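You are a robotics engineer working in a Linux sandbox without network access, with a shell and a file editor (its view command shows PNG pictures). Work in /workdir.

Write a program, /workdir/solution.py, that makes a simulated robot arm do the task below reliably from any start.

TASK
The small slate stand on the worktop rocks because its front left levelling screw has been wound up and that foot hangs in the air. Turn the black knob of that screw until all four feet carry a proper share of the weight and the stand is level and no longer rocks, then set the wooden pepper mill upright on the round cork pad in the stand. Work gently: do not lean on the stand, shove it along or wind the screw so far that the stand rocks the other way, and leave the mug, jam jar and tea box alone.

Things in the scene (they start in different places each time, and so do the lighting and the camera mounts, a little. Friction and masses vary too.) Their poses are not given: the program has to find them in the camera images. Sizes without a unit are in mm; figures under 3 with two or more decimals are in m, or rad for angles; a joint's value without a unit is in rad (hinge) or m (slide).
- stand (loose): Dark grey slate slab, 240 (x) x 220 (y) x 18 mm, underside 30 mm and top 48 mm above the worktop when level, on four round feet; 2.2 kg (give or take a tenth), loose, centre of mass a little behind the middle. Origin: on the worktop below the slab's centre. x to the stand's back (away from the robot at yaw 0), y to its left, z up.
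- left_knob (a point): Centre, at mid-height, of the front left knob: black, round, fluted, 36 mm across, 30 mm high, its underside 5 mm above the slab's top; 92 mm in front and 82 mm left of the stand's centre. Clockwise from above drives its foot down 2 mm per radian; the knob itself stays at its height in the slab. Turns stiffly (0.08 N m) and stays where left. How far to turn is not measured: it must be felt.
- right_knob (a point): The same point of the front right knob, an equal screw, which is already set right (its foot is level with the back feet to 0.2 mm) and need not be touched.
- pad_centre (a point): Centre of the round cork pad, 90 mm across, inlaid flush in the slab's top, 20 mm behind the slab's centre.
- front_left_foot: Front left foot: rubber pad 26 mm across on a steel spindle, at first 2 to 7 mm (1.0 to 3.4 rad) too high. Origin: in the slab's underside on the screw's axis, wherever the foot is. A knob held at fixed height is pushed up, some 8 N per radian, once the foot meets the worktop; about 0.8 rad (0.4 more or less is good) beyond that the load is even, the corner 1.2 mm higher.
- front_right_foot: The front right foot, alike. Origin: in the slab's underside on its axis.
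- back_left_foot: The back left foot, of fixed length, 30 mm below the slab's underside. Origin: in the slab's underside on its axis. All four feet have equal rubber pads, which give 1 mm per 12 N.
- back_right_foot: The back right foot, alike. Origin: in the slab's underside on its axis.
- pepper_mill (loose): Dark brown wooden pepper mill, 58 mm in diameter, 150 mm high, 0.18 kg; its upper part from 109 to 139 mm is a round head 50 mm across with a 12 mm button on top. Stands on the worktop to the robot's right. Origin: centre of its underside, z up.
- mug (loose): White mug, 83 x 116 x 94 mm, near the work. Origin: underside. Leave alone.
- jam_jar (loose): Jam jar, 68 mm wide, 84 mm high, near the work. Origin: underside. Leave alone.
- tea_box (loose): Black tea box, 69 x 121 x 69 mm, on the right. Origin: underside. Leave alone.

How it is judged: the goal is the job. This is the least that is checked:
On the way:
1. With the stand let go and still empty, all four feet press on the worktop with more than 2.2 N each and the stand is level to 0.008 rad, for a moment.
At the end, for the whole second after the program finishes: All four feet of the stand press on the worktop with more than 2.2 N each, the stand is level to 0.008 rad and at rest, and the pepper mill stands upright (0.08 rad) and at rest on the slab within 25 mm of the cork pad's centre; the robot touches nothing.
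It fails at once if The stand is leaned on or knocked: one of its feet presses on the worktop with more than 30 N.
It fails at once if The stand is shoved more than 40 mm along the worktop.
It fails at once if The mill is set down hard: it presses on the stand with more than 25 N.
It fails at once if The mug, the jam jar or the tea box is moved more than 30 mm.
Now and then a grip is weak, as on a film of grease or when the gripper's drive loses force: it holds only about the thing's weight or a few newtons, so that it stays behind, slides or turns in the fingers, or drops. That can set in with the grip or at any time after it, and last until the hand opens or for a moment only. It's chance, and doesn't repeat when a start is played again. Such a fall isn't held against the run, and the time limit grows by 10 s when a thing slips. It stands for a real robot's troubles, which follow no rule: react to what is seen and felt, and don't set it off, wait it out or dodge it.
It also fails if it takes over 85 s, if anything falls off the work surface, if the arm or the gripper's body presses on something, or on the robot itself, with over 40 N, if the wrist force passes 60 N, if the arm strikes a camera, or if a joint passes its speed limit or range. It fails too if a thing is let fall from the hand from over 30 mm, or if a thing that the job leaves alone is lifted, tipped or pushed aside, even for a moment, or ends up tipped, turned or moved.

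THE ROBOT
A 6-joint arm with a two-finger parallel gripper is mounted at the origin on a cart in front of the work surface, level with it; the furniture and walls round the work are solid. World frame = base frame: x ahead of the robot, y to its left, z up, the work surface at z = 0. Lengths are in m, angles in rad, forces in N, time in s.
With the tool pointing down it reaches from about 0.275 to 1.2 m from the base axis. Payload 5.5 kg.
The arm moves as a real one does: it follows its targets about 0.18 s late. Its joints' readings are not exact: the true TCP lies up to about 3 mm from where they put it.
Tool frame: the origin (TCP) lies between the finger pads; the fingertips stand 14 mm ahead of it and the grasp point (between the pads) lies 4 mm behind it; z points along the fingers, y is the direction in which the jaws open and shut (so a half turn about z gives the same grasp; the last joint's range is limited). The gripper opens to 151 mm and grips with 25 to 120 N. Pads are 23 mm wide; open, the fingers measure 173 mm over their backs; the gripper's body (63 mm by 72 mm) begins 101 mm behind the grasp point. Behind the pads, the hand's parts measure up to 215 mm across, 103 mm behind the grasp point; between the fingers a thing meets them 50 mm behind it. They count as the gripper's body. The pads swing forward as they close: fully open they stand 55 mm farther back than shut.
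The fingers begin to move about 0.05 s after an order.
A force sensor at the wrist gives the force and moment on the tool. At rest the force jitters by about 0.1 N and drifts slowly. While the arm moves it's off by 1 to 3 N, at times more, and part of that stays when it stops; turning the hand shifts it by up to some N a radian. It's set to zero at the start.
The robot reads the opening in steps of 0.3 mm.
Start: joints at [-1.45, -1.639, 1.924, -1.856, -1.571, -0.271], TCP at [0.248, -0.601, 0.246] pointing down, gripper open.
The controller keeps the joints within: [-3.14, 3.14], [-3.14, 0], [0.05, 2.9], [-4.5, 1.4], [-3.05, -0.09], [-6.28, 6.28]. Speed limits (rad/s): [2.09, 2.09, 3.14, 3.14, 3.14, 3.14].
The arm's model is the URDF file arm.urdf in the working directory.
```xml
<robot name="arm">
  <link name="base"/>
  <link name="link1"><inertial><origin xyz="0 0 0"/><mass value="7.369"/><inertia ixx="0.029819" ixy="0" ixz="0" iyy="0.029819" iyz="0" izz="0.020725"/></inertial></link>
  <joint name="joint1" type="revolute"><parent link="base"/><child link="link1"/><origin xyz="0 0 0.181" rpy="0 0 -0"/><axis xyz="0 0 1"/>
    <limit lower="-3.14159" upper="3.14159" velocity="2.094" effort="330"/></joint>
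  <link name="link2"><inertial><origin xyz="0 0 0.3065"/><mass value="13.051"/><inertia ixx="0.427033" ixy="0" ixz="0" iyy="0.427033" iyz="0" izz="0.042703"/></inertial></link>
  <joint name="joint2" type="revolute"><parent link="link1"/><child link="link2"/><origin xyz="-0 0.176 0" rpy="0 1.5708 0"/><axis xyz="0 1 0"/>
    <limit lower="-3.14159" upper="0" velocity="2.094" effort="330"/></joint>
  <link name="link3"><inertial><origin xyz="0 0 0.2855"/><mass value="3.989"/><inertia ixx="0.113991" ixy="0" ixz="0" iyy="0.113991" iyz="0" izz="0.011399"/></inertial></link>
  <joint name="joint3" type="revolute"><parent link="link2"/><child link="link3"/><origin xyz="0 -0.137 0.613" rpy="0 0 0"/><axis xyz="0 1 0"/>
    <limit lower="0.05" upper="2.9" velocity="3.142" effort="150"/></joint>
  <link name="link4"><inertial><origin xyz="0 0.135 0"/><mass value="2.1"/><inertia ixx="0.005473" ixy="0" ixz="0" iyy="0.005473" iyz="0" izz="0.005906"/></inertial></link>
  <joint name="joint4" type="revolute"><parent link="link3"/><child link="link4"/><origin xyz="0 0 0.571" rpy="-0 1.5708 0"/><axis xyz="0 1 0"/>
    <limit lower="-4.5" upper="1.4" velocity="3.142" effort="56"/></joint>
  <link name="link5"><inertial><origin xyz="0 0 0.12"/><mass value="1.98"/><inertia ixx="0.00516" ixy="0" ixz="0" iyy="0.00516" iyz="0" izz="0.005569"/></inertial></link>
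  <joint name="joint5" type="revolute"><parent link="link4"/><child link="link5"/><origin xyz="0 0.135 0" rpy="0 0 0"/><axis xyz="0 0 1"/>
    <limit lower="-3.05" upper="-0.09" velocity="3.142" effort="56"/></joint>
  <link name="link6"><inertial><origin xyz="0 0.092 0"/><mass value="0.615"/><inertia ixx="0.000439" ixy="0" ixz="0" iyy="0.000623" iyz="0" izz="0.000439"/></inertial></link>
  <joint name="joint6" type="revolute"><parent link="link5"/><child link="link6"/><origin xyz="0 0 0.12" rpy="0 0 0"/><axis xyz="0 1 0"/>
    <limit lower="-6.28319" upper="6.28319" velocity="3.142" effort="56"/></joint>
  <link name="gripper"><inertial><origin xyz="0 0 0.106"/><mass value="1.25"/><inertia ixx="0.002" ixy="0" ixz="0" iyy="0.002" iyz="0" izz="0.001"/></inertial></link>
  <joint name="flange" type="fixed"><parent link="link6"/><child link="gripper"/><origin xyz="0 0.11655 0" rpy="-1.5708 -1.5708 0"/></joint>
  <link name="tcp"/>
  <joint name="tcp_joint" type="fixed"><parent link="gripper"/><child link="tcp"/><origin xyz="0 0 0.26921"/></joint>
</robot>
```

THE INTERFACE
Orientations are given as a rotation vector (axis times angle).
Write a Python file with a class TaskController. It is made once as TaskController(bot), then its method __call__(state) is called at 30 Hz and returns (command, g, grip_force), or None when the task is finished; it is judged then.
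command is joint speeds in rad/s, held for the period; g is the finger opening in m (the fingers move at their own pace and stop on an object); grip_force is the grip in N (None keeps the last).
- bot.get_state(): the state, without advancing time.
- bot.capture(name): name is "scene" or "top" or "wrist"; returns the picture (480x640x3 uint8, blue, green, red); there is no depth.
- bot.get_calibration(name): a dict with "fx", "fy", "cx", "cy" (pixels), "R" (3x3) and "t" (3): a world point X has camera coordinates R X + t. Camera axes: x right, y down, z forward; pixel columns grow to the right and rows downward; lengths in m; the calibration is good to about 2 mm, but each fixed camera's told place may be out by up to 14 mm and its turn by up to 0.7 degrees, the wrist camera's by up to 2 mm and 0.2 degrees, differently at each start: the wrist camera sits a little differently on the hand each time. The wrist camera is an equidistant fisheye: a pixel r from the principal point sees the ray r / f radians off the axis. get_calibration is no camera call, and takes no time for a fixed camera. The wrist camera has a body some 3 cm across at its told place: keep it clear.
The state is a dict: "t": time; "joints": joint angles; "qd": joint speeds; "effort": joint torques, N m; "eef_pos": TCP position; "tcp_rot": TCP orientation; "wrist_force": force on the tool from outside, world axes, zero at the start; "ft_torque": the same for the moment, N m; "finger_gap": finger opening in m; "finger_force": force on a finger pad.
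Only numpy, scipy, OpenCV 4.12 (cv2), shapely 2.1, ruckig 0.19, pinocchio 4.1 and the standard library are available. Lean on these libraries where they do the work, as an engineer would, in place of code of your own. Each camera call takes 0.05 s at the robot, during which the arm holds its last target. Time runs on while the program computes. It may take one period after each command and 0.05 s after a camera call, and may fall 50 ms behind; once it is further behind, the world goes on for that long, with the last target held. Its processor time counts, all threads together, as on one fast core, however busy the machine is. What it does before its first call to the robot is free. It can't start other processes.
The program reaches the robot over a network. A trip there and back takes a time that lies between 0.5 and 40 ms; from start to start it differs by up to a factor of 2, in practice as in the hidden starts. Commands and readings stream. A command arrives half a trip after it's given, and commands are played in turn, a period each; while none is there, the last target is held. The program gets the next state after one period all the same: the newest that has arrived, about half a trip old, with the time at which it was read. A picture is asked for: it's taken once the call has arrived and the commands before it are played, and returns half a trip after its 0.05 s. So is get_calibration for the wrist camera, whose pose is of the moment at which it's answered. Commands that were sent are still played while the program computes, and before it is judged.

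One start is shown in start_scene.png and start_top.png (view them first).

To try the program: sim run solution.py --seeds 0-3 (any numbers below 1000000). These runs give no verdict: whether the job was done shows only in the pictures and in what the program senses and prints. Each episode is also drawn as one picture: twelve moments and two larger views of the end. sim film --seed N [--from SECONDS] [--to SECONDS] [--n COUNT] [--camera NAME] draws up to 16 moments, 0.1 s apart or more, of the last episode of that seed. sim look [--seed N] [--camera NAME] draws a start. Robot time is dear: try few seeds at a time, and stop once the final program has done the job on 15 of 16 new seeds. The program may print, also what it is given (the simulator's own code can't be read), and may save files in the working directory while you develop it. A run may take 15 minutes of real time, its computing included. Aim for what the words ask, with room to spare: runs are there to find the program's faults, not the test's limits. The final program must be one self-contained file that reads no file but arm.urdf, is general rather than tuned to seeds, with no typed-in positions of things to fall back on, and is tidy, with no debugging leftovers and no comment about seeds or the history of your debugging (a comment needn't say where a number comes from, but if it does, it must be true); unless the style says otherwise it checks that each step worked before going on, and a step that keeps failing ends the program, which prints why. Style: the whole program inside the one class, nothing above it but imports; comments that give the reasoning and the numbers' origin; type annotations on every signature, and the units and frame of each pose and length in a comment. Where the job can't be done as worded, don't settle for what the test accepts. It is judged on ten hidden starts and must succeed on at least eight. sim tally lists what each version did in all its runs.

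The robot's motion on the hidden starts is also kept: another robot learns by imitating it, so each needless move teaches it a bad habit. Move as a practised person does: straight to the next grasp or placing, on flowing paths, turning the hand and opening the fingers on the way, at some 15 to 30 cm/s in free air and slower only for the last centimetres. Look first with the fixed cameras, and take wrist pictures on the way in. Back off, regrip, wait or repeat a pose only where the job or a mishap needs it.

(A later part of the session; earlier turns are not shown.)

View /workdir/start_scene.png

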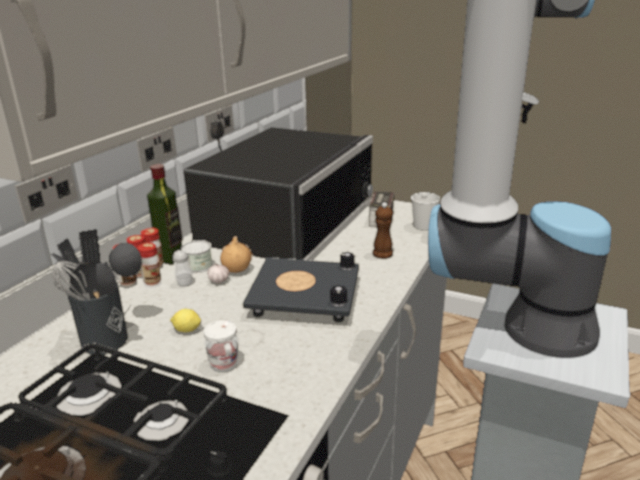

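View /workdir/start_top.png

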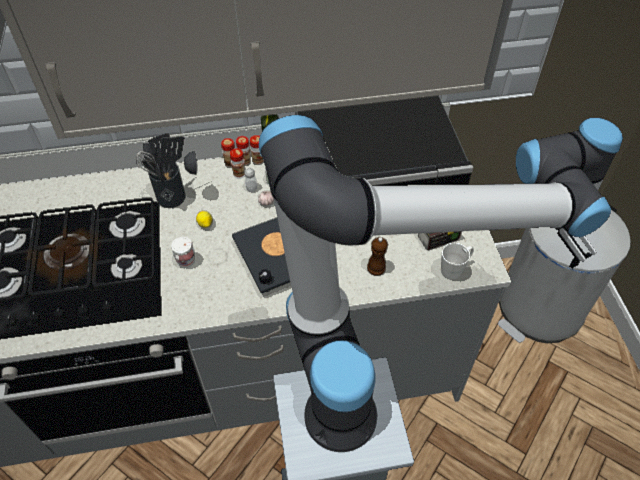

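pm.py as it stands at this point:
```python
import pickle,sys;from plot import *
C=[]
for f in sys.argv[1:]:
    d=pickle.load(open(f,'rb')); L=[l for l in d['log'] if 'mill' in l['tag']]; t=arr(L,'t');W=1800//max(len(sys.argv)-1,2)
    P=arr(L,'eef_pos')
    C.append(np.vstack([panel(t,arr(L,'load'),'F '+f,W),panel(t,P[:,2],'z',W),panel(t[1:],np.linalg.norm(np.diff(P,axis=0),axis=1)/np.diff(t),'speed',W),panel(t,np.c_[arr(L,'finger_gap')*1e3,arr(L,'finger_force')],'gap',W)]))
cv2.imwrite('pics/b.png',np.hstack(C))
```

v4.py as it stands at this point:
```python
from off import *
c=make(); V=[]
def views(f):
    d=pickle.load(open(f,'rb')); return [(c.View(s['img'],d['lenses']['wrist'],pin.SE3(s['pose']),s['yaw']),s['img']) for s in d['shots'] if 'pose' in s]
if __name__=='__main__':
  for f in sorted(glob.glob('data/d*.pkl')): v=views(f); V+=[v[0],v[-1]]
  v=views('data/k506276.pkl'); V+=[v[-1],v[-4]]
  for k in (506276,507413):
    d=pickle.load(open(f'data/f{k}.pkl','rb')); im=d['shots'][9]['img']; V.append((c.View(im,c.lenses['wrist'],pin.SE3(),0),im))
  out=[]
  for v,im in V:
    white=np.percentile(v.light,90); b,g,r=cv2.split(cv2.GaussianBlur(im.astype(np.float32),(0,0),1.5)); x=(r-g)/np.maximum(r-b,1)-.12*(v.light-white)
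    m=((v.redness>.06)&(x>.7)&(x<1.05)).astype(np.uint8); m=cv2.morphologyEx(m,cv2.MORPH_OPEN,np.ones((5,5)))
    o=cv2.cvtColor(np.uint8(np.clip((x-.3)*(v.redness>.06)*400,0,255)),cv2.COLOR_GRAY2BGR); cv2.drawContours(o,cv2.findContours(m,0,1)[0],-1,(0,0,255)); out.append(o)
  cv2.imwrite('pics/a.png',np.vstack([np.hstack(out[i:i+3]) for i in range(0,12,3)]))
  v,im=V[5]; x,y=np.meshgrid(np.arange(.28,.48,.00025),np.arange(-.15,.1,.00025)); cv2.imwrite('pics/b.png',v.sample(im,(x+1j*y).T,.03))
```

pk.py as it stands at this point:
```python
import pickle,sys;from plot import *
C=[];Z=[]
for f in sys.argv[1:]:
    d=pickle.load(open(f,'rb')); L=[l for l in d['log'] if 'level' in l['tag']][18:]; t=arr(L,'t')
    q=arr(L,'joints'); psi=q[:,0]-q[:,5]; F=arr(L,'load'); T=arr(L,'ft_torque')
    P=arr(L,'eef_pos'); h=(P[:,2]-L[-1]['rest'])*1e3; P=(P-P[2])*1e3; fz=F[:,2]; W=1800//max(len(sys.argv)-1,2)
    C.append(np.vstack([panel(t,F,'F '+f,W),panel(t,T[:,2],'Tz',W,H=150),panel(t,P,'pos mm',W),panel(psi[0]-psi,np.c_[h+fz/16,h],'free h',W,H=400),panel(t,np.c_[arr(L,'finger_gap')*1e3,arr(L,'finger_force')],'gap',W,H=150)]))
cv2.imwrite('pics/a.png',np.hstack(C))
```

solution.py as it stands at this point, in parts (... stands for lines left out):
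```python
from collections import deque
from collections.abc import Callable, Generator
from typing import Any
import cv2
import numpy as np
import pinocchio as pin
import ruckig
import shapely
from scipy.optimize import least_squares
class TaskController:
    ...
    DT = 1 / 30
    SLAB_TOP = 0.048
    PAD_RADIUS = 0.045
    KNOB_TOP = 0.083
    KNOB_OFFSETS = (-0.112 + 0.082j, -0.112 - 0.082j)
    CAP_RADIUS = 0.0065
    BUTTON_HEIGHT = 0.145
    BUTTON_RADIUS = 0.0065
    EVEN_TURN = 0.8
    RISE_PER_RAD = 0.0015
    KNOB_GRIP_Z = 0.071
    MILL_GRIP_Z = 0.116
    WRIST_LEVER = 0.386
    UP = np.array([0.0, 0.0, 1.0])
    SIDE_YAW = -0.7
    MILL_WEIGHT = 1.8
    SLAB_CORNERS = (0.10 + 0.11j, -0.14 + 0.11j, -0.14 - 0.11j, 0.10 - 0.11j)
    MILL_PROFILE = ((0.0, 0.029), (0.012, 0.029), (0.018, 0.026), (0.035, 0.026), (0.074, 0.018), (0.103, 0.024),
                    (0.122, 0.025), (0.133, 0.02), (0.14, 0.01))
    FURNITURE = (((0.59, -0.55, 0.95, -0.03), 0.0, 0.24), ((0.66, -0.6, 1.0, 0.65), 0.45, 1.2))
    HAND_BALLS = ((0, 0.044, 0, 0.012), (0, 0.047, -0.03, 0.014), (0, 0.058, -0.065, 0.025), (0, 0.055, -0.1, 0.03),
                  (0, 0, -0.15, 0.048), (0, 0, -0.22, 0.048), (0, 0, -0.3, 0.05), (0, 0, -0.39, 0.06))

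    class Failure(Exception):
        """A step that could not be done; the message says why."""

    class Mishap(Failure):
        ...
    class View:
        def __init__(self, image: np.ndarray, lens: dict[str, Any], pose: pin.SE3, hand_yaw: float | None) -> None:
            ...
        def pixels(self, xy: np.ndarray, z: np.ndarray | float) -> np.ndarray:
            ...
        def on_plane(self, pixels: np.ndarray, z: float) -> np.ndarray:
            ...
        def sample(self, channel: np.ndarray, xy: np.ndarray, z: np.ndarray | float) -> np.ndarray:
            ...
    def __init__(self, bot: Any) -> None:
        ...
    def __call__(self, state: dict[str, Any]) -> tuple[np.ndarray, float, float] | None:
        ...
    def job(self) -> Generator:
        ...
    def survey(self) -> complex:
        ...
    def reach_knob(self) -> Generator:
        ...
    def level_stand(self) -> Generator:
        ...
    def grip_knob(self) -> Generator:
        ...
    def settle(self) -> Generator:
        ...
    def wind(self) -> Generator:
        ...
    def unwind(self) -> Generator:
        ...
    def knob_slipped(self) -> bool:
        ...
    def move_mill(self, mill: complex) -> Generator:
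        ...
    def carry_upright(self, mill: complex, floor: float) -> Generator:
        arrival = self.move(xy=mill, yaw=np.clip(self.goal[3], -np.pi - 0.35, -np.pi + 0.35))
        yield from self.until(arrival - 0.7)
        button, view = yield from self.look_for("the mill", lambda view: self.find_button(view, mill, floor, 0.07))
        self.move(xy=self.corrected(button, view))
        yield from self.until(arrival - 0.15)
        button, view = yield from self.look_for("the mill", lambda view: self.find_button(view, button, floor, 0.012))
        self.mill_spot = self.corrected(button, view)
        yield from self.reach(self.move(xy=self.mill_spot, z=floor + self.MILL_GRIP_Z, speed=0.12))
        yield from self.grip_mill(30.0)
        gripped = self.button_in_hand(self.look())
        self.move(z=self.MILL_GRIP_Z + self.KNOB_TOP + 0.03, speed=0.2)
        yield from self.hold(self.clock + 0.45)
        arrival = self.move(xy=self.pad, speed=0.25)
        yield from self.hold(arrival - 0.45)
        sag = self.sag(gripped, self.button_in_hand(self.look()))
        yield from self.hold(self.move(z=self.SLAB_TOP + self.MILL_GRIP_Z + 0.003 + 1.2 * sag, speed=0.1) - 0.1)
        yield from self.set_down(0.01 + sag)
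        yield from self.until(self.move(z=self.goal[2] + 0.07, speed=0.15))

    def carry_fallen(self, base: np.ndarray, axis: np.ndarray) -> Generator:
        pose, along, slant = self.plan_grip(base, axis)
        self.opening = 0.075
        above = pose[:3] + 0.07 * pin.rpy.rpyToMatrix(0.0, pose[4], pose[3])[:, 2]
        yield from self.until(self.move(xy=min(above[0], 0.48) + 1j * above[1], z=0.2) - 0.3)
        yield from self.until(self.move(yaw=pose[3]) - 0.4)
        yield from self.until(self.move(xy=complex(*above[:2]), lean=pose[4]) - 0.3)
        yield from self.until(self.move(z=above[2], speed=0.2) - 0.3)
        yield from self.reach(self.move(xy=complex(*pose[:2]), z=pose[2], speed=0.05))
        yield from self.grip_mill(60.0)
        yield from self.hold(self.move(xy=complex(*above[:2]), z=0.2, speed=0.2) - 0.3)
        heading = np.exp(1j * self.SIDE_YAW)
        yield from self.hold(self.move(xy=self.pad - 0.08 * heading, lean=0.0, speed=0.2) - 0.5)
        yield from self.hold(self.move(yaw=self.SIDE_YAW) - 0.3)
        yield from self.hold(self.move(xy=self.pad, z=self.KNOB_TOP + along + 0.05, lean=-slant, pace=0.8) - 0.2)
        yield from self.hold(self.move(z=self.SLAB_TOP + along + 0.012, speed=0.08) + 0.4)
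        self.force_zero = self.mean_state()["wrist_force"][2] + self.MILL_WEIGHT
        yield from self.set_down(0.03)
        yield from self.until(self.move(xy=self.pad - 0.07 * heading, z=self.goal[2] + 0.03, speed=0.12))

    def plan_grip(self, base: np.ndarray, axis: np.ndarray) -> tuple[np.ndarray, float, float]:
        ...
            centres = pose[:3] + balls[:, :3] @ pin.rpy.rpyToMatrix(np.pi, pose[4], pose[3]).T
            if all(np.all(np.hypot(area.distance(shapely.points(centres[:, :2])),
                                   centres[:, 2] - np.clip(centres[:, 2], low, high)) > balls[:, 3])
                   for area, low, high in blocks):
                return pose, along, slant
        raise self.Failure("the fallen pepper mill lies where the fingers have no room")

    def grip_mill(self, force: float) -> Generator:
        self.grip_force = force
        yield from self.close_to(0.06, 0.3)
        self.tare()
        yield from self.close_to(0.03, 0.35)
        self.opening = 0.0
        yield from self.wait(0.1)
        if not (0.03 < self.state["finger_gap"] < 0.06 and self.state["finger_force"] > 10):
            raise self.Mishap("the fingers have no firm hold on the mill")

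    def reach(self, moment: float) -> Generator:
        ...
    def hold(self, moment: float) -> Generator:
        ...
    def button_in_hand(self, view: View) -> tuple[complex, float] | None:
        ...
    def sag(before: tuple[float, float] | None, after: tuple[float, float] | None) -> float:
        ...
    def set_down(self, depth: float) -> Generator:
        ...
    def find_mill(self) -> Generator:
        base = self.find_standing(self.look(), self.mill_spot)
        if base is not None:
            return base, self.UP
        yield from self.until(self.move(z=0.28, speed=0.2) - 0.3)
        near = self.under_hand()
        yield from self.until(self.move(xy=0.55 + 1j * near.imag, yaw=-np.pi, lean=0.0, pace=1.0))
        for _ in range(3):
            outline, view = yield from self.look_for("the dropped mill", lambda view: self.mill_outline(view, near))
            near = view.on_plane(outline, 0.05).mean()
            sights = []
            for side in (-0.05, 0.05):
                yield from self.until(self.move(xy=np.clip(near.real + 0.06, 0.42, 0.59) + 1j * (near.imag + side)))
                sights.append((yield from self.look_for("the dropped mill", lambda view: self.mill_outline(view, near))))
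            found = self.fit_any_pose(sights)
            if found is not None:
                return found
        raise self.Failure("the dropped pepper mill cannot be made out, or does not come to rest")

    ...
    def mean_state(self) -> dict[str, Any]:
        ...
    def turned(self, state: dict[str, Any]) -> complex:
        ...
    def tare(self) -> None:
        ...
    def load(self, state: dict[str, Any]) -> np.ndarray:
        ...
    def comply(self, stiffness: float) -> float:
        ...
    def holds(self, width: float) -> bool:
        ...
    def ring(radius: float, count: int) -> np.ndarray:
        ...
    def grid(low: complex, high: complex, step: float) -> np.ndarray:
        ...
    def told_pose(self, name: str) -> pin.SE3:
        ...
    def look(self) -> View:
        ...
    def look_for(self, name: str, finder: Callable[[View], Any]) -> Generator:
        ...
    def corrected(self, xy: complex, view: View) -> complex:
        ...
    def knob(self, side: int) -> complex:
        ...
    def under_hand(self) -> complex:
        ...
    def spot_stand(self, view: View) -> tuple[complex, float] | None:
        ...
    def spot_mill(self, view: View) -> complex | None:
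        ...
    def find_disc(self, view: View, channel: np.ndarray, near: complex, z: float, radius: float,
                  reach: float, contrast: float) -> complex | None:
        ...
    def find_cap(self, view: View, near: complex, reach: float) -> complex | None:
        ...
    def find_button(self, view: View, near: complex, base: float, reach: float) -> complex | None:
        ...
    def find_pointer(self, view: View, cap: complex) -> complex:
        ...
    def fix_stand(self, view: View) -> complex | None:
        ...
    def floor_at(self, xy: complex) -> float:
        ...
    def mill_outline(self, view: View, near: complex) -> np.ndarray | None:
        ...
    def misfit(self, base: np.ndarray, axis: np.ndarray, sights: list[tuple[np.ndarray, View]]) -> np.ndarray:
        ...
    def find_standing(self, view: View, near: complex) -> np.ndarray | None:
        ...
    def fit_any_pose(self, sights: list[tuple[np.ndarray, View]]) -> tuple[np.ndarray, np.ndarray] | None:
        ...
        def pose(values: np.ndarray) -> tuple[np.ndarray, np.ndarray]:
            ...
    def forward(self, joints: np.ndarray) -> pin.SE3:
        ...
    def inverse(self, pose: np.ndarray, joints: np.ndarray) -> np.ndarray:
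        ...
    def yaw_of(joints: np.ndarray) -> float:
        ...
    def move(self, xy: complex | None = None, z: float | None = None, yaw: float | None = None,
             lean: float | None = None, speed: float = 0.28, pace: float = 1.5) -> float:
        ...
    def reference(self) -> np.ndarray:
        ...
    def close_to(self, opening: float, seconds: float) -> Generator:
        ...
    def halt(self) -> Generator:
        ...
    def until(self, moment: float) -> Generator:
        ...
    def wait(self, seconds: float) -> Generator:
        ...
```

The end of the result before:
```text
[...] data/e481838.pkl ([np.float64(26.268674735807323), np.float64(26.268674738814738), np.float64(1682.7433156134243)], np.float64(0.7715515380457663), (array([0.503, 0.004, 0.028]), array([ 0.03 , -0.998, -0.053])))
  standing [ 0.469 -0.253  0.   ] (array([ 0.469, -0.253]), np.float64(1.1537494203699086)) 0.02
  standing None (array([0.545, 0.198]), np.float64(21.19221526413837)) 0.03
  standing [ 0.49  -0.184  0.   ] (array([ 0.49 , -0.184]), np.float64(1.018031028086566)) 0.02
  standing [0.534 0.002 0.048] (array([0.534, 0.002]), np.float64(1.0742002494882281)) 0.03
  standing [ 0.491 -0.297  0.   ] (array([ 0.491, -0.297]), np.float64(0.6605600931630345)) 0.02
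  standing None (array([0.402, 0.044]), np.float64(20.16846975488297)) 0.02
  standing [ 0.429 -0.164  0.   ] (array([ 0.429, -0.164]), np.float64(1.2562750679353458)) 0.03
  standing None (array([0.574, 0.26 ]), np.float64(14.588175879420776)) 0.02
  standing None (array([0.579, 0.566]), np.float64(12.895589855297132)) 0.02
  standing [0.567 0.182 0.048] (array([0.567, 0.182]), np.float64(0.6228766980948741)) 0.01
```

```bash
cd /workdir; cat solution.py harness.txt drop.txt > dev.py; sim run dev.py --seeds 20,21 | grep -v drawn; python pm.py data/e481838.pkl data/e479425.pkl; ls -t pics | head -3; cp pics/$(ls -t pics | grep film | grep _21 | head -1) pics/last.png
```

View /workdir/pics/b.png

View /workdir/pics/last.png

```text
seed 20: ran (13.54 s, 0.33 s of it while the program computed)
  peaks (forces smoothed over 0.04 s; joint_speed as a share of its limit): {'wrist_N': 6.9, 'joint_speed': 0.48}
  printed:
    Mishap: the mill slipped out of the fingers
    standing 8.5 None (array([ 0.51767612, -0.00546526]), np.float64(12.76728606836667))
    fit 11.9 [  25.   25. 1726.] 0.72 [[0.503, 0.004, 0.025], [0.031, -0.999, -0.032]]
    Giving up: the fallen pepper mill lies where the fingers have no room
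    id 481838 wind 0 pad (0.551+0.121j) yaw 0.01 camerr 0j
seed 21: stopped at 31.20 s: the arm or the gripper's body pressed on something with over 40 N (arm wrist2 on wall_unit_near_c8) (31.2 s, 0.29 s of it while the program computed)
  peaks (forces smoothed over 0.04 s; joint_speed as a share of its limit): {'wrist_N': 25.59, 'joint_speed': 0.78}
  printed:
    Mishap: the mill slipped out of the fingers
    standing 8.9 None (array([ 0.47423792, -0.01800024]), np.float64(28.766781543265576))
    fit 11.5 [149.  17. 149.] 0.68 [[0.516, -0.066, 0.024], [-0.496, 0.868, -0.024]]
    plan [ 0.481 -0.005  0.026 -4.193  0.295] (0.07, 1.3)
    id 479425 wind 0 pad (0.568+0.175j) yaw -0.25 camerr 0j
    standing 28.3 None (array([0.57033972, 0.17592635]), np.float64(2.5309461477978052))
2 run
b.png
film_28_21.png
film_28_20.png
```

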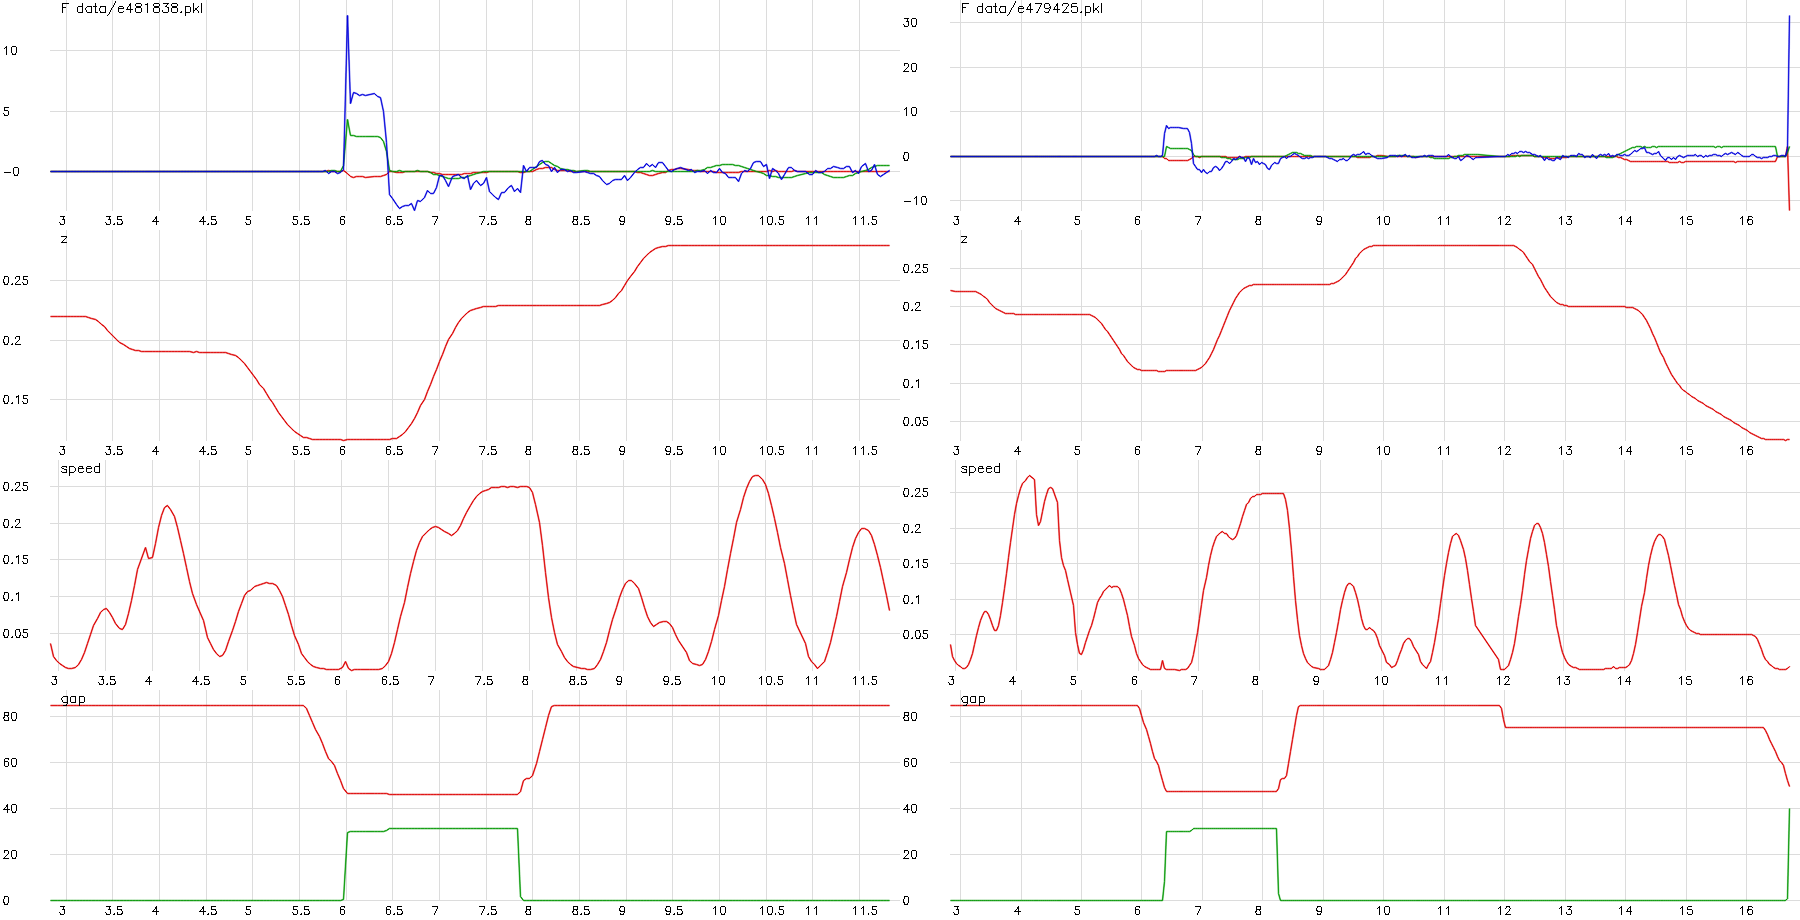

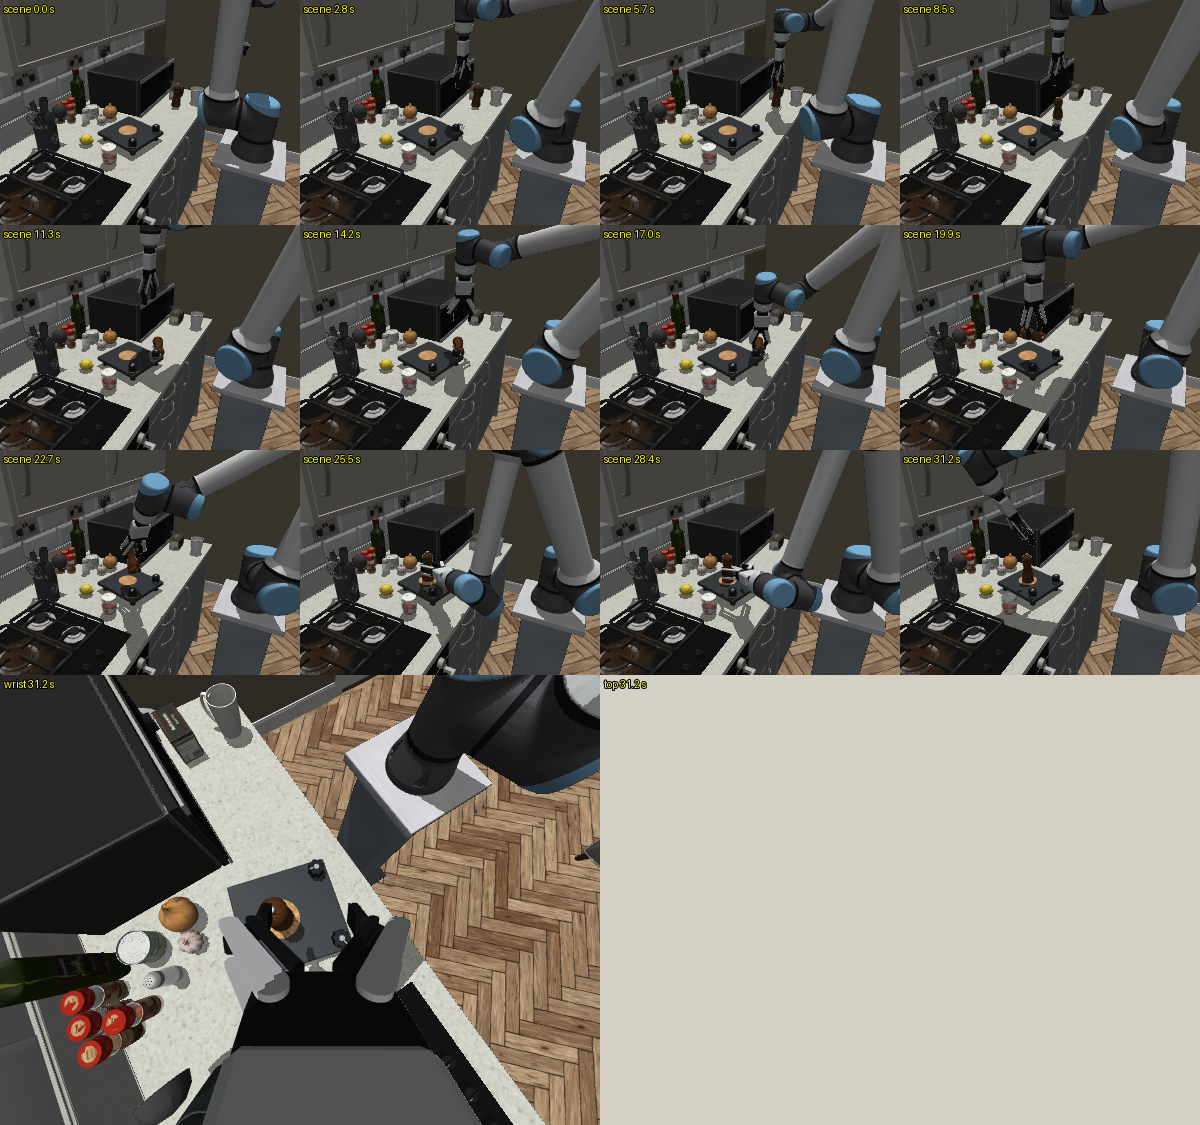

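```bash
cd /workdir; python - <<'E'
t=open('solution.py').read()
def rep(a,b):
    global t
    assert t.count(a)==1,(a,t.count(a)); t=t.replace(a,b)
rep("< 2.5 and","< 4.0 and")
rep("""        yield from self.until(self.move(xy=0.55 + 1j * near.imag, yaw=-np.pi, lean=0.0, pace=1.0))""","""        yield from self.until(self.move(xy=0.54 + 1j * near.imag, lean=0.0, pace=0.8) - 0.2)
        yield from self.until(self.move(yaw=-np.pi))""")
rep("yield from self.grip_mill(30.0)","yield from self.grip_mill()")
rep("""        yield from self.grip_mill(60.0)
        yield from self.hold(self.move(xy=complex(*above[:2]), z=0.2, speed=0.2) - 0.3)
""","""        yield from self.grip_mill()
        lifted = self.move(xy=complex(*above[:2]), z=0.2, speed=0.2)
        yield from self.hold(self.clock + 0.3)
        self.grip_force = 50.0
        yield from self.hold(lifted - 0.3)
""")
rep("""    def grip_mill(self, force: float) -> Generator:
        self.grip_force = force
        yield from self.close_to(0.06, 0.3)
        self.tare()
        yield from self.close_to(0.03, 0.35)
""","""    def grip_mill(self) -> Generator:
        self.grip_force = 28.0
        yield from self.close_to(0.06, 0.3)
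        self.tare()
        yield from self.close_to(0.04, 0.35)
""")
rep("self.opening = 0.075","self.opening = 0.07")
rep("((0, 0.044, 0, 0.012), (0, 0.047, -0.03, 0.014), (0, 0.058, -0.065, 0.025), (0, 0.055, -0.1, 0.03),","((0, 0.04, 0, 0.01), (0, 0.045, -0.03, 0.014), (0, 0.052, -0.06, 0.02), (0, 0.04, -0.1, 0.03),")
open('solution.py','w').write(t)
E
cat > v8.py <<'E'
from v4 import *
out=[]
x,y=np.meshgrid(np.arange(.45,.7,.0005),np.arange(-.2,.1,.0005))
for f in ('data/e458288.pkl','data/e481838.pkl','data/e469345.pkl'):
    v,im=views(f)[-2]; print(v.pose.translation); o=cv2.convertScaleAbs(v.sample(im,(x+1j*y).T,0.),alpha=1.5)
    for X in (.58,.6,.62): cv2.line(o,(0,int((X-.45)/.0005)),(60,int((X-.45)/.0005)),(0,0,255))
    out.append(o)
cv2.imwrite('pics/a.png',np.hstack(out))
E
python v8.py; cat solution.py harness.txt > dev.py; sim run dev.py --seeds 30-35 | grep -v drawn; python pk.py $(ls data/r*.pkl | head -6); cp pics/a.png pics/c.png; python v8.py
```

View /workdir/pics/c.png

View /workdir/pics/a.png

```text
[ 0.47635304 -0.1318888   0.48923935]
[ 0.47392125 -0.10960515  0.48924957]
[ 0.50128105 -0.16250046  0.48925518]
seed 30: ran (22.22 s, 0.05 s of it while the program computed)
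  peaks (forces smoothed over 0.04 s; joint_speed as a share of its limit): {'wrist_N': 8.25, 'joint_speed': 0.45}
  printed:
    id 470968 wind [2.2  0.67 0.77] pad (0.586+0.115j) yaw -0.03 camerr (0.67-0.11j)
seed 31: ran (20.62 s, 0.05 s of it while the program computed)
  peaks (forces smoothed over 0.04 s; joint_speed as a share of its limit): {'wrist_N': 7.54, 'joint_speed': 0.45}
  printed:
    id 480600 wind [1.   0.73 0.76] pad (0.589+0.134j) yaw 0.12 camerr (2.86-2.11j)
seed 32: ran (23.87 s, 0.06 s of it while the program computed)
  peaks (forces smoothed over 0.04 s; joint_speed as a share of its limit): {'wrist_N': 8.02, 'joint_speed': 0.46}
  printed:
    Mishap: the mill slipped out of the fingers
    id 473000 wind [1.11 0.76 0.61] pad (0.55+0.134j) yaw -0.1 camerr (0.79+0.82j)
seed 33: ran (20.62 s, 0.06 s of it while the program computed)
  peaks (forces smoothed over 0.04 s; joint_speed as a share of its limit): {'wrist_N': 8.49, 'joint_speed': 0.45}
  printed:
    id 458031 wind [1.09 0.76 0.73] pad (0.564+0.13j) yaw -0.14 camerr (3.51-0.17j)
seed 34: ran (20.84 s, 0.05 s of it while the program computed)
  peaks (forces smoothed over 0.04 s; joint_speed as a share of its limit): {'wrist_N': 7.22, 'joint_speed': 0.45}
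  printed:
    id 497864 wind [1.5  0.76 0.75] pad (0.54+0.169j) yaw 0.09 camerr (0.3+0.53j)
seed 35: ran (21.37 s)
  peaks (forces smoothed over 0.04 s; joint_speed as a share of its limit): {'wrist_N': 7.77, 'joint_speed': 0.45}
  printed:
    id 447116 wind [2.38 0.63 0.75] pad (0.555+0.127j) yaw 0.28 camerr (0.64-0.8j)
6 run
[ 0.47635304 -0.1318888   0.48923935]
[ 0.47392125 -0.10960515  0.48924957]
[ 0.50128105 -0.16250046  0.48925518]
```

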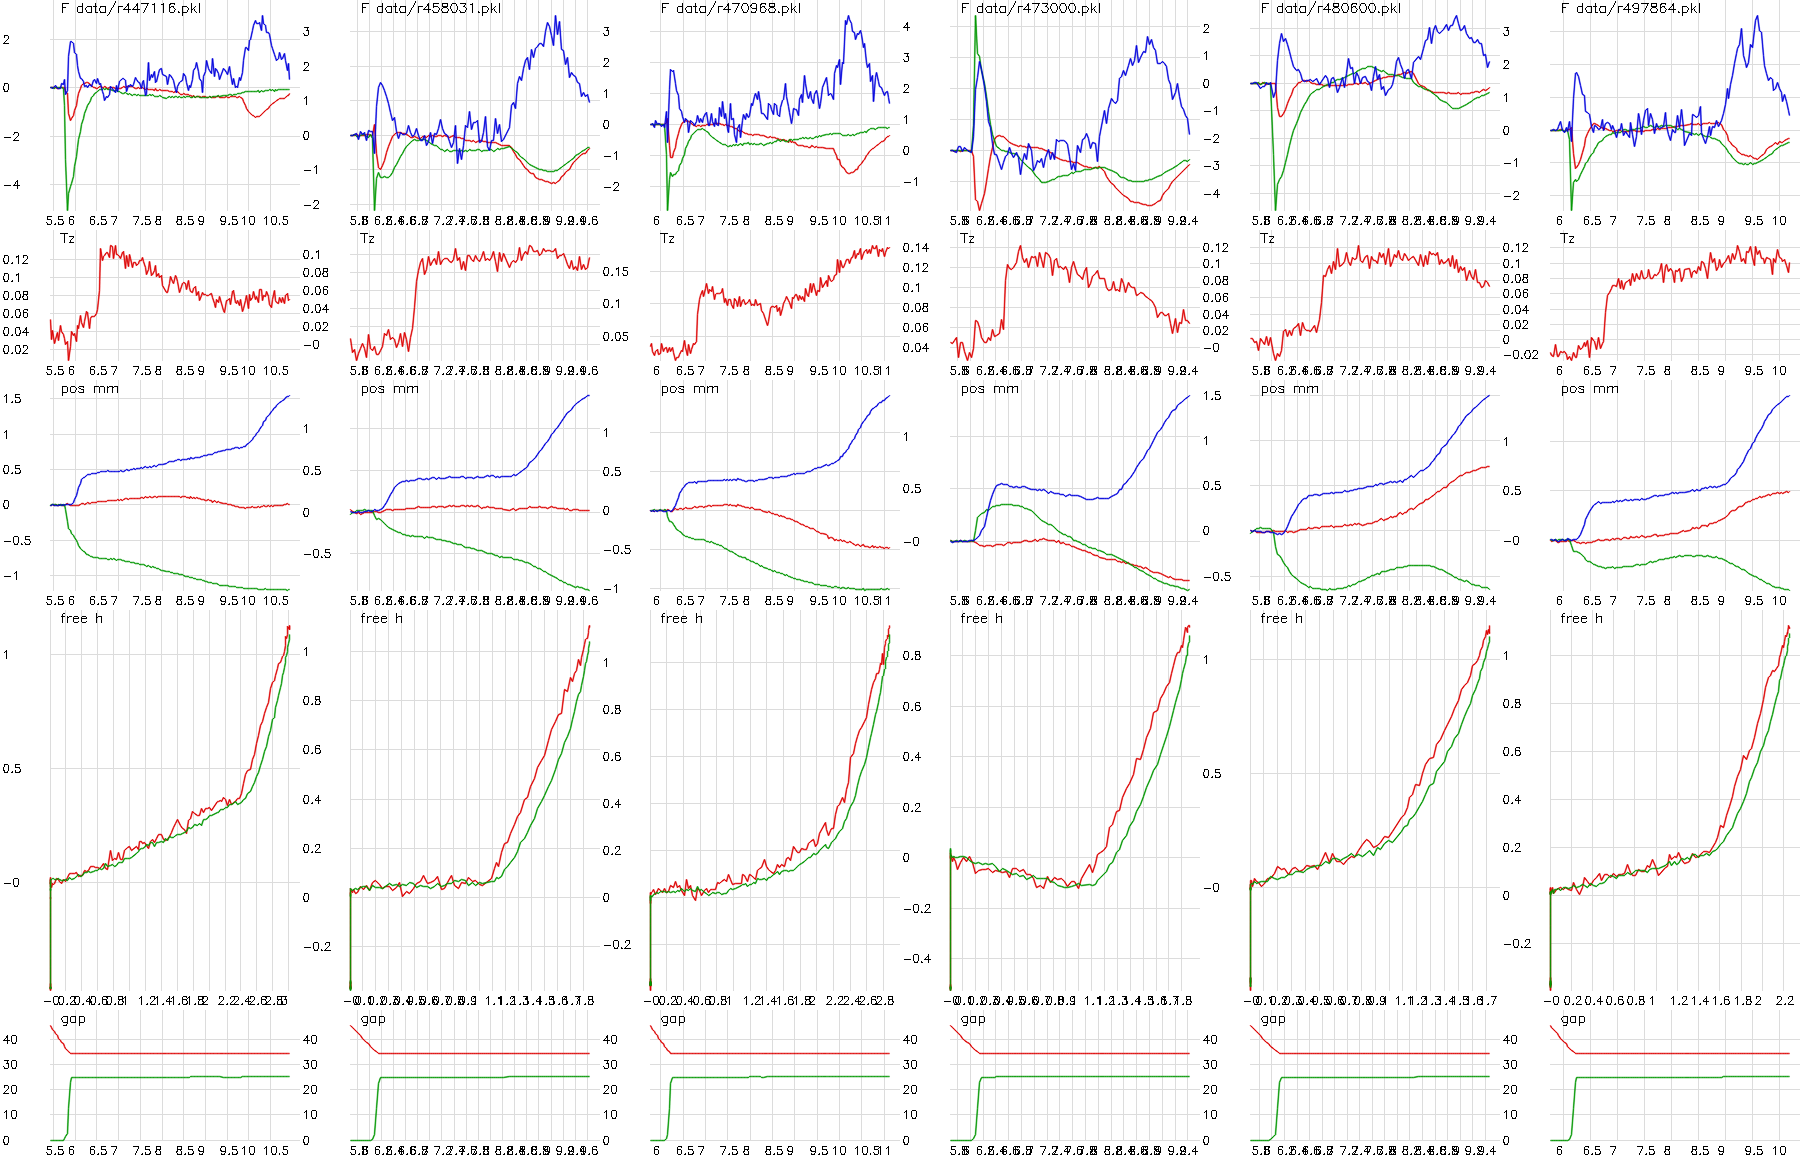

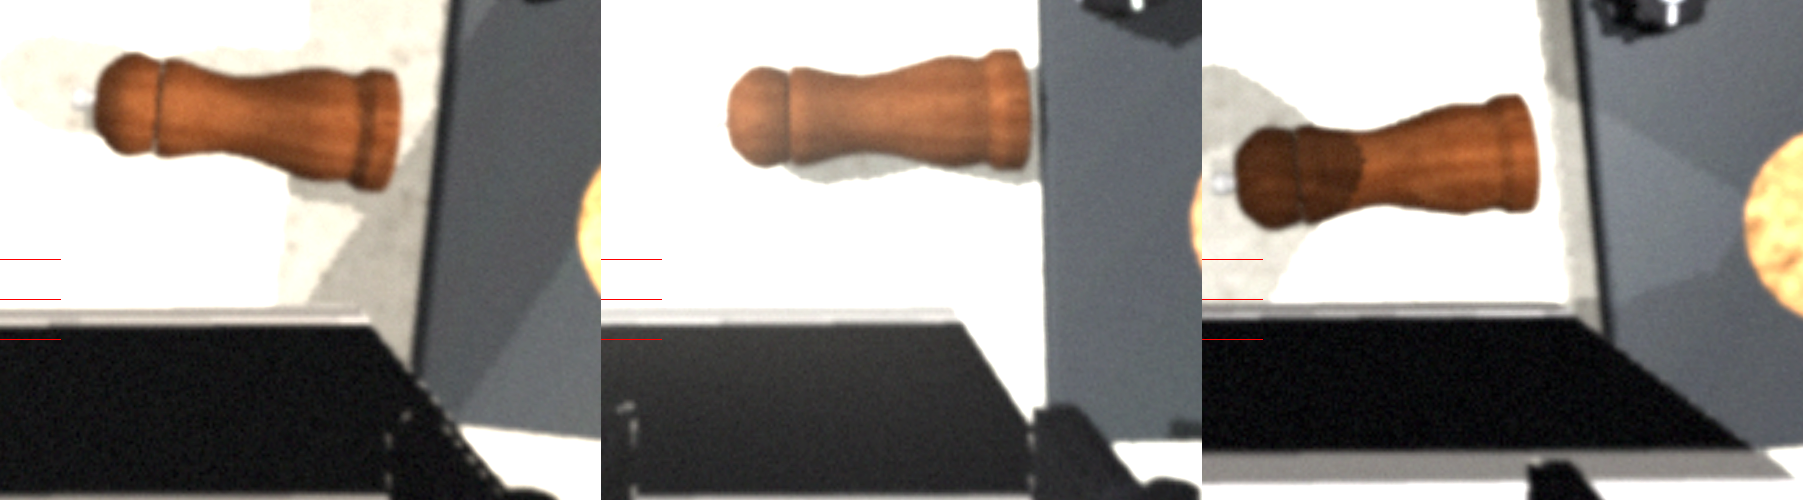

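```bash
cd /workdir; python pm.py data/r473000.pkl data/r458031.pkl; cp pics/$(ls -t pics | grep film | grep _32.png | head -1) pics/last.png
```

View /workdir/pics/b.png

View /workdir/pics/last.png

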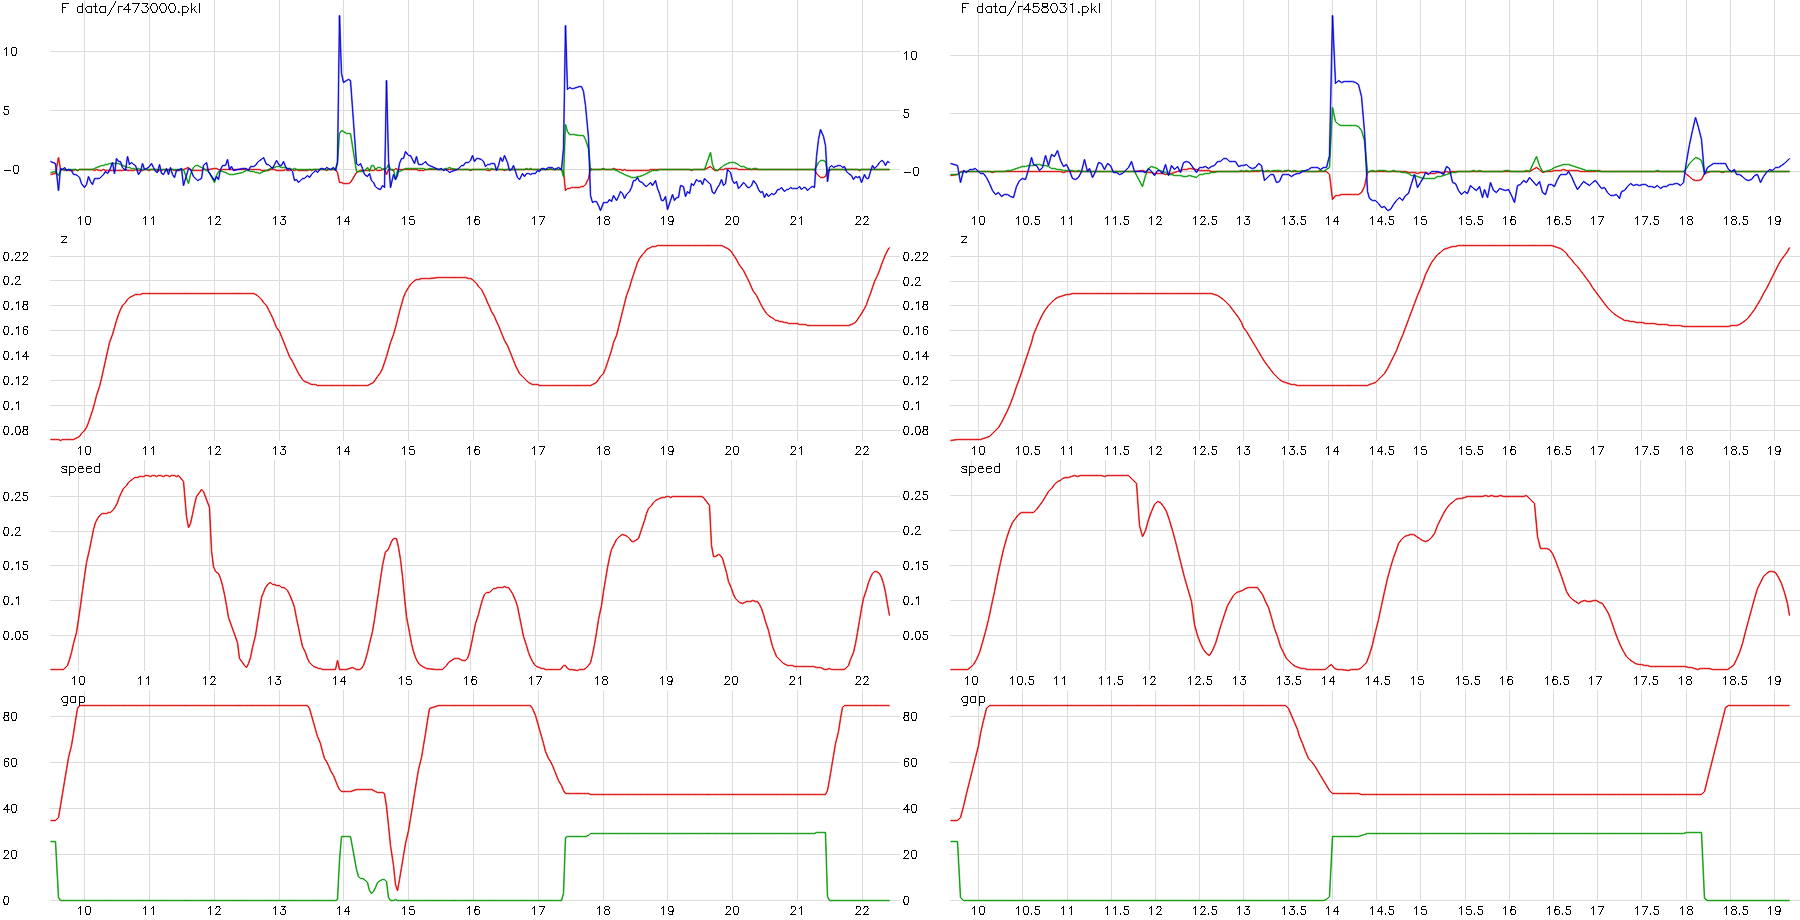

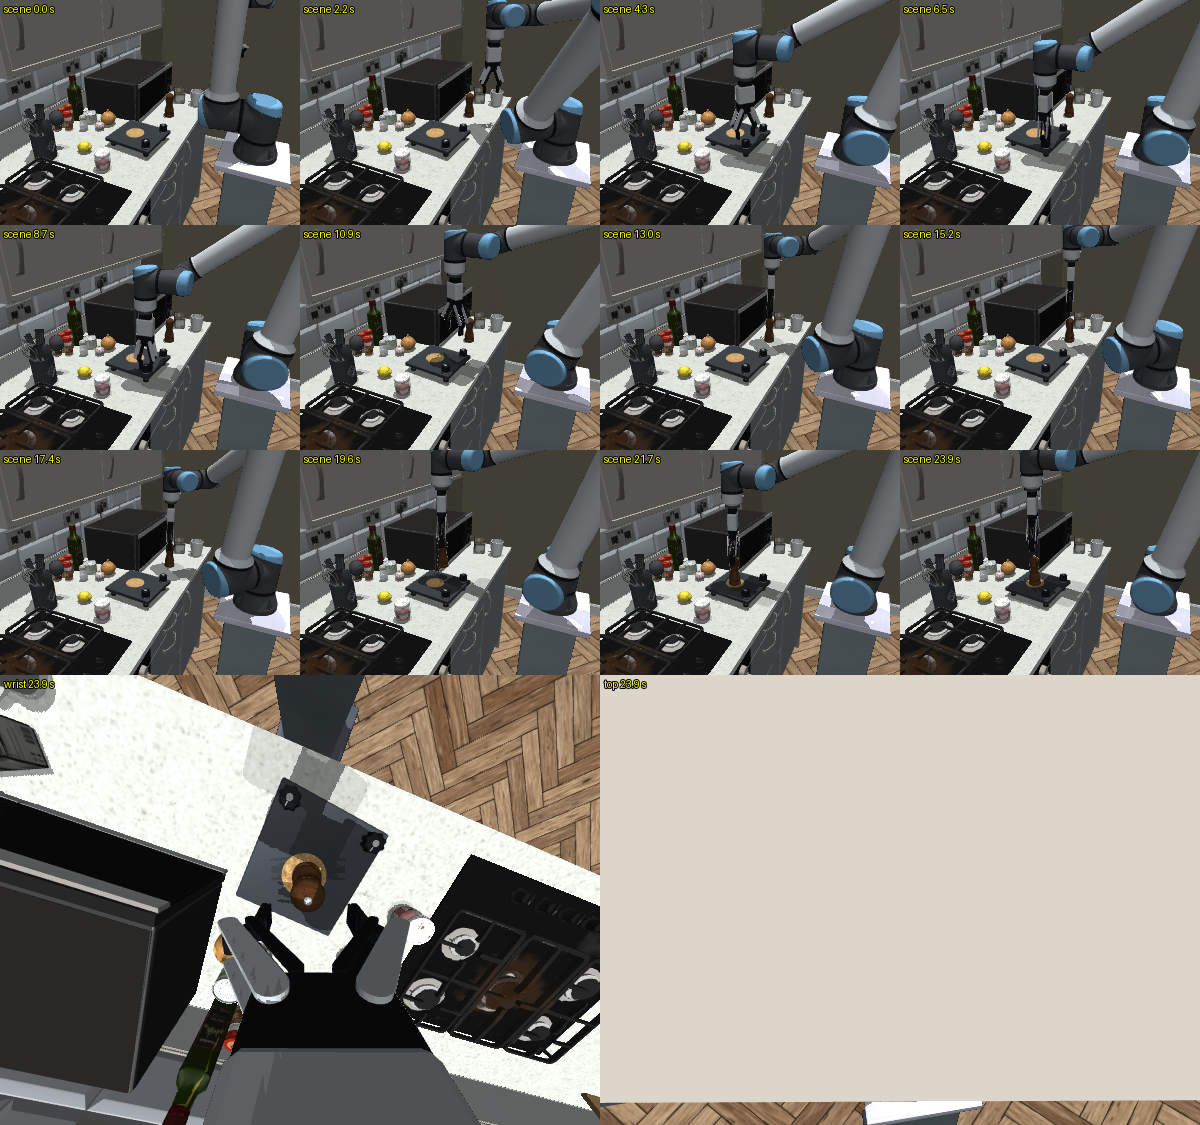

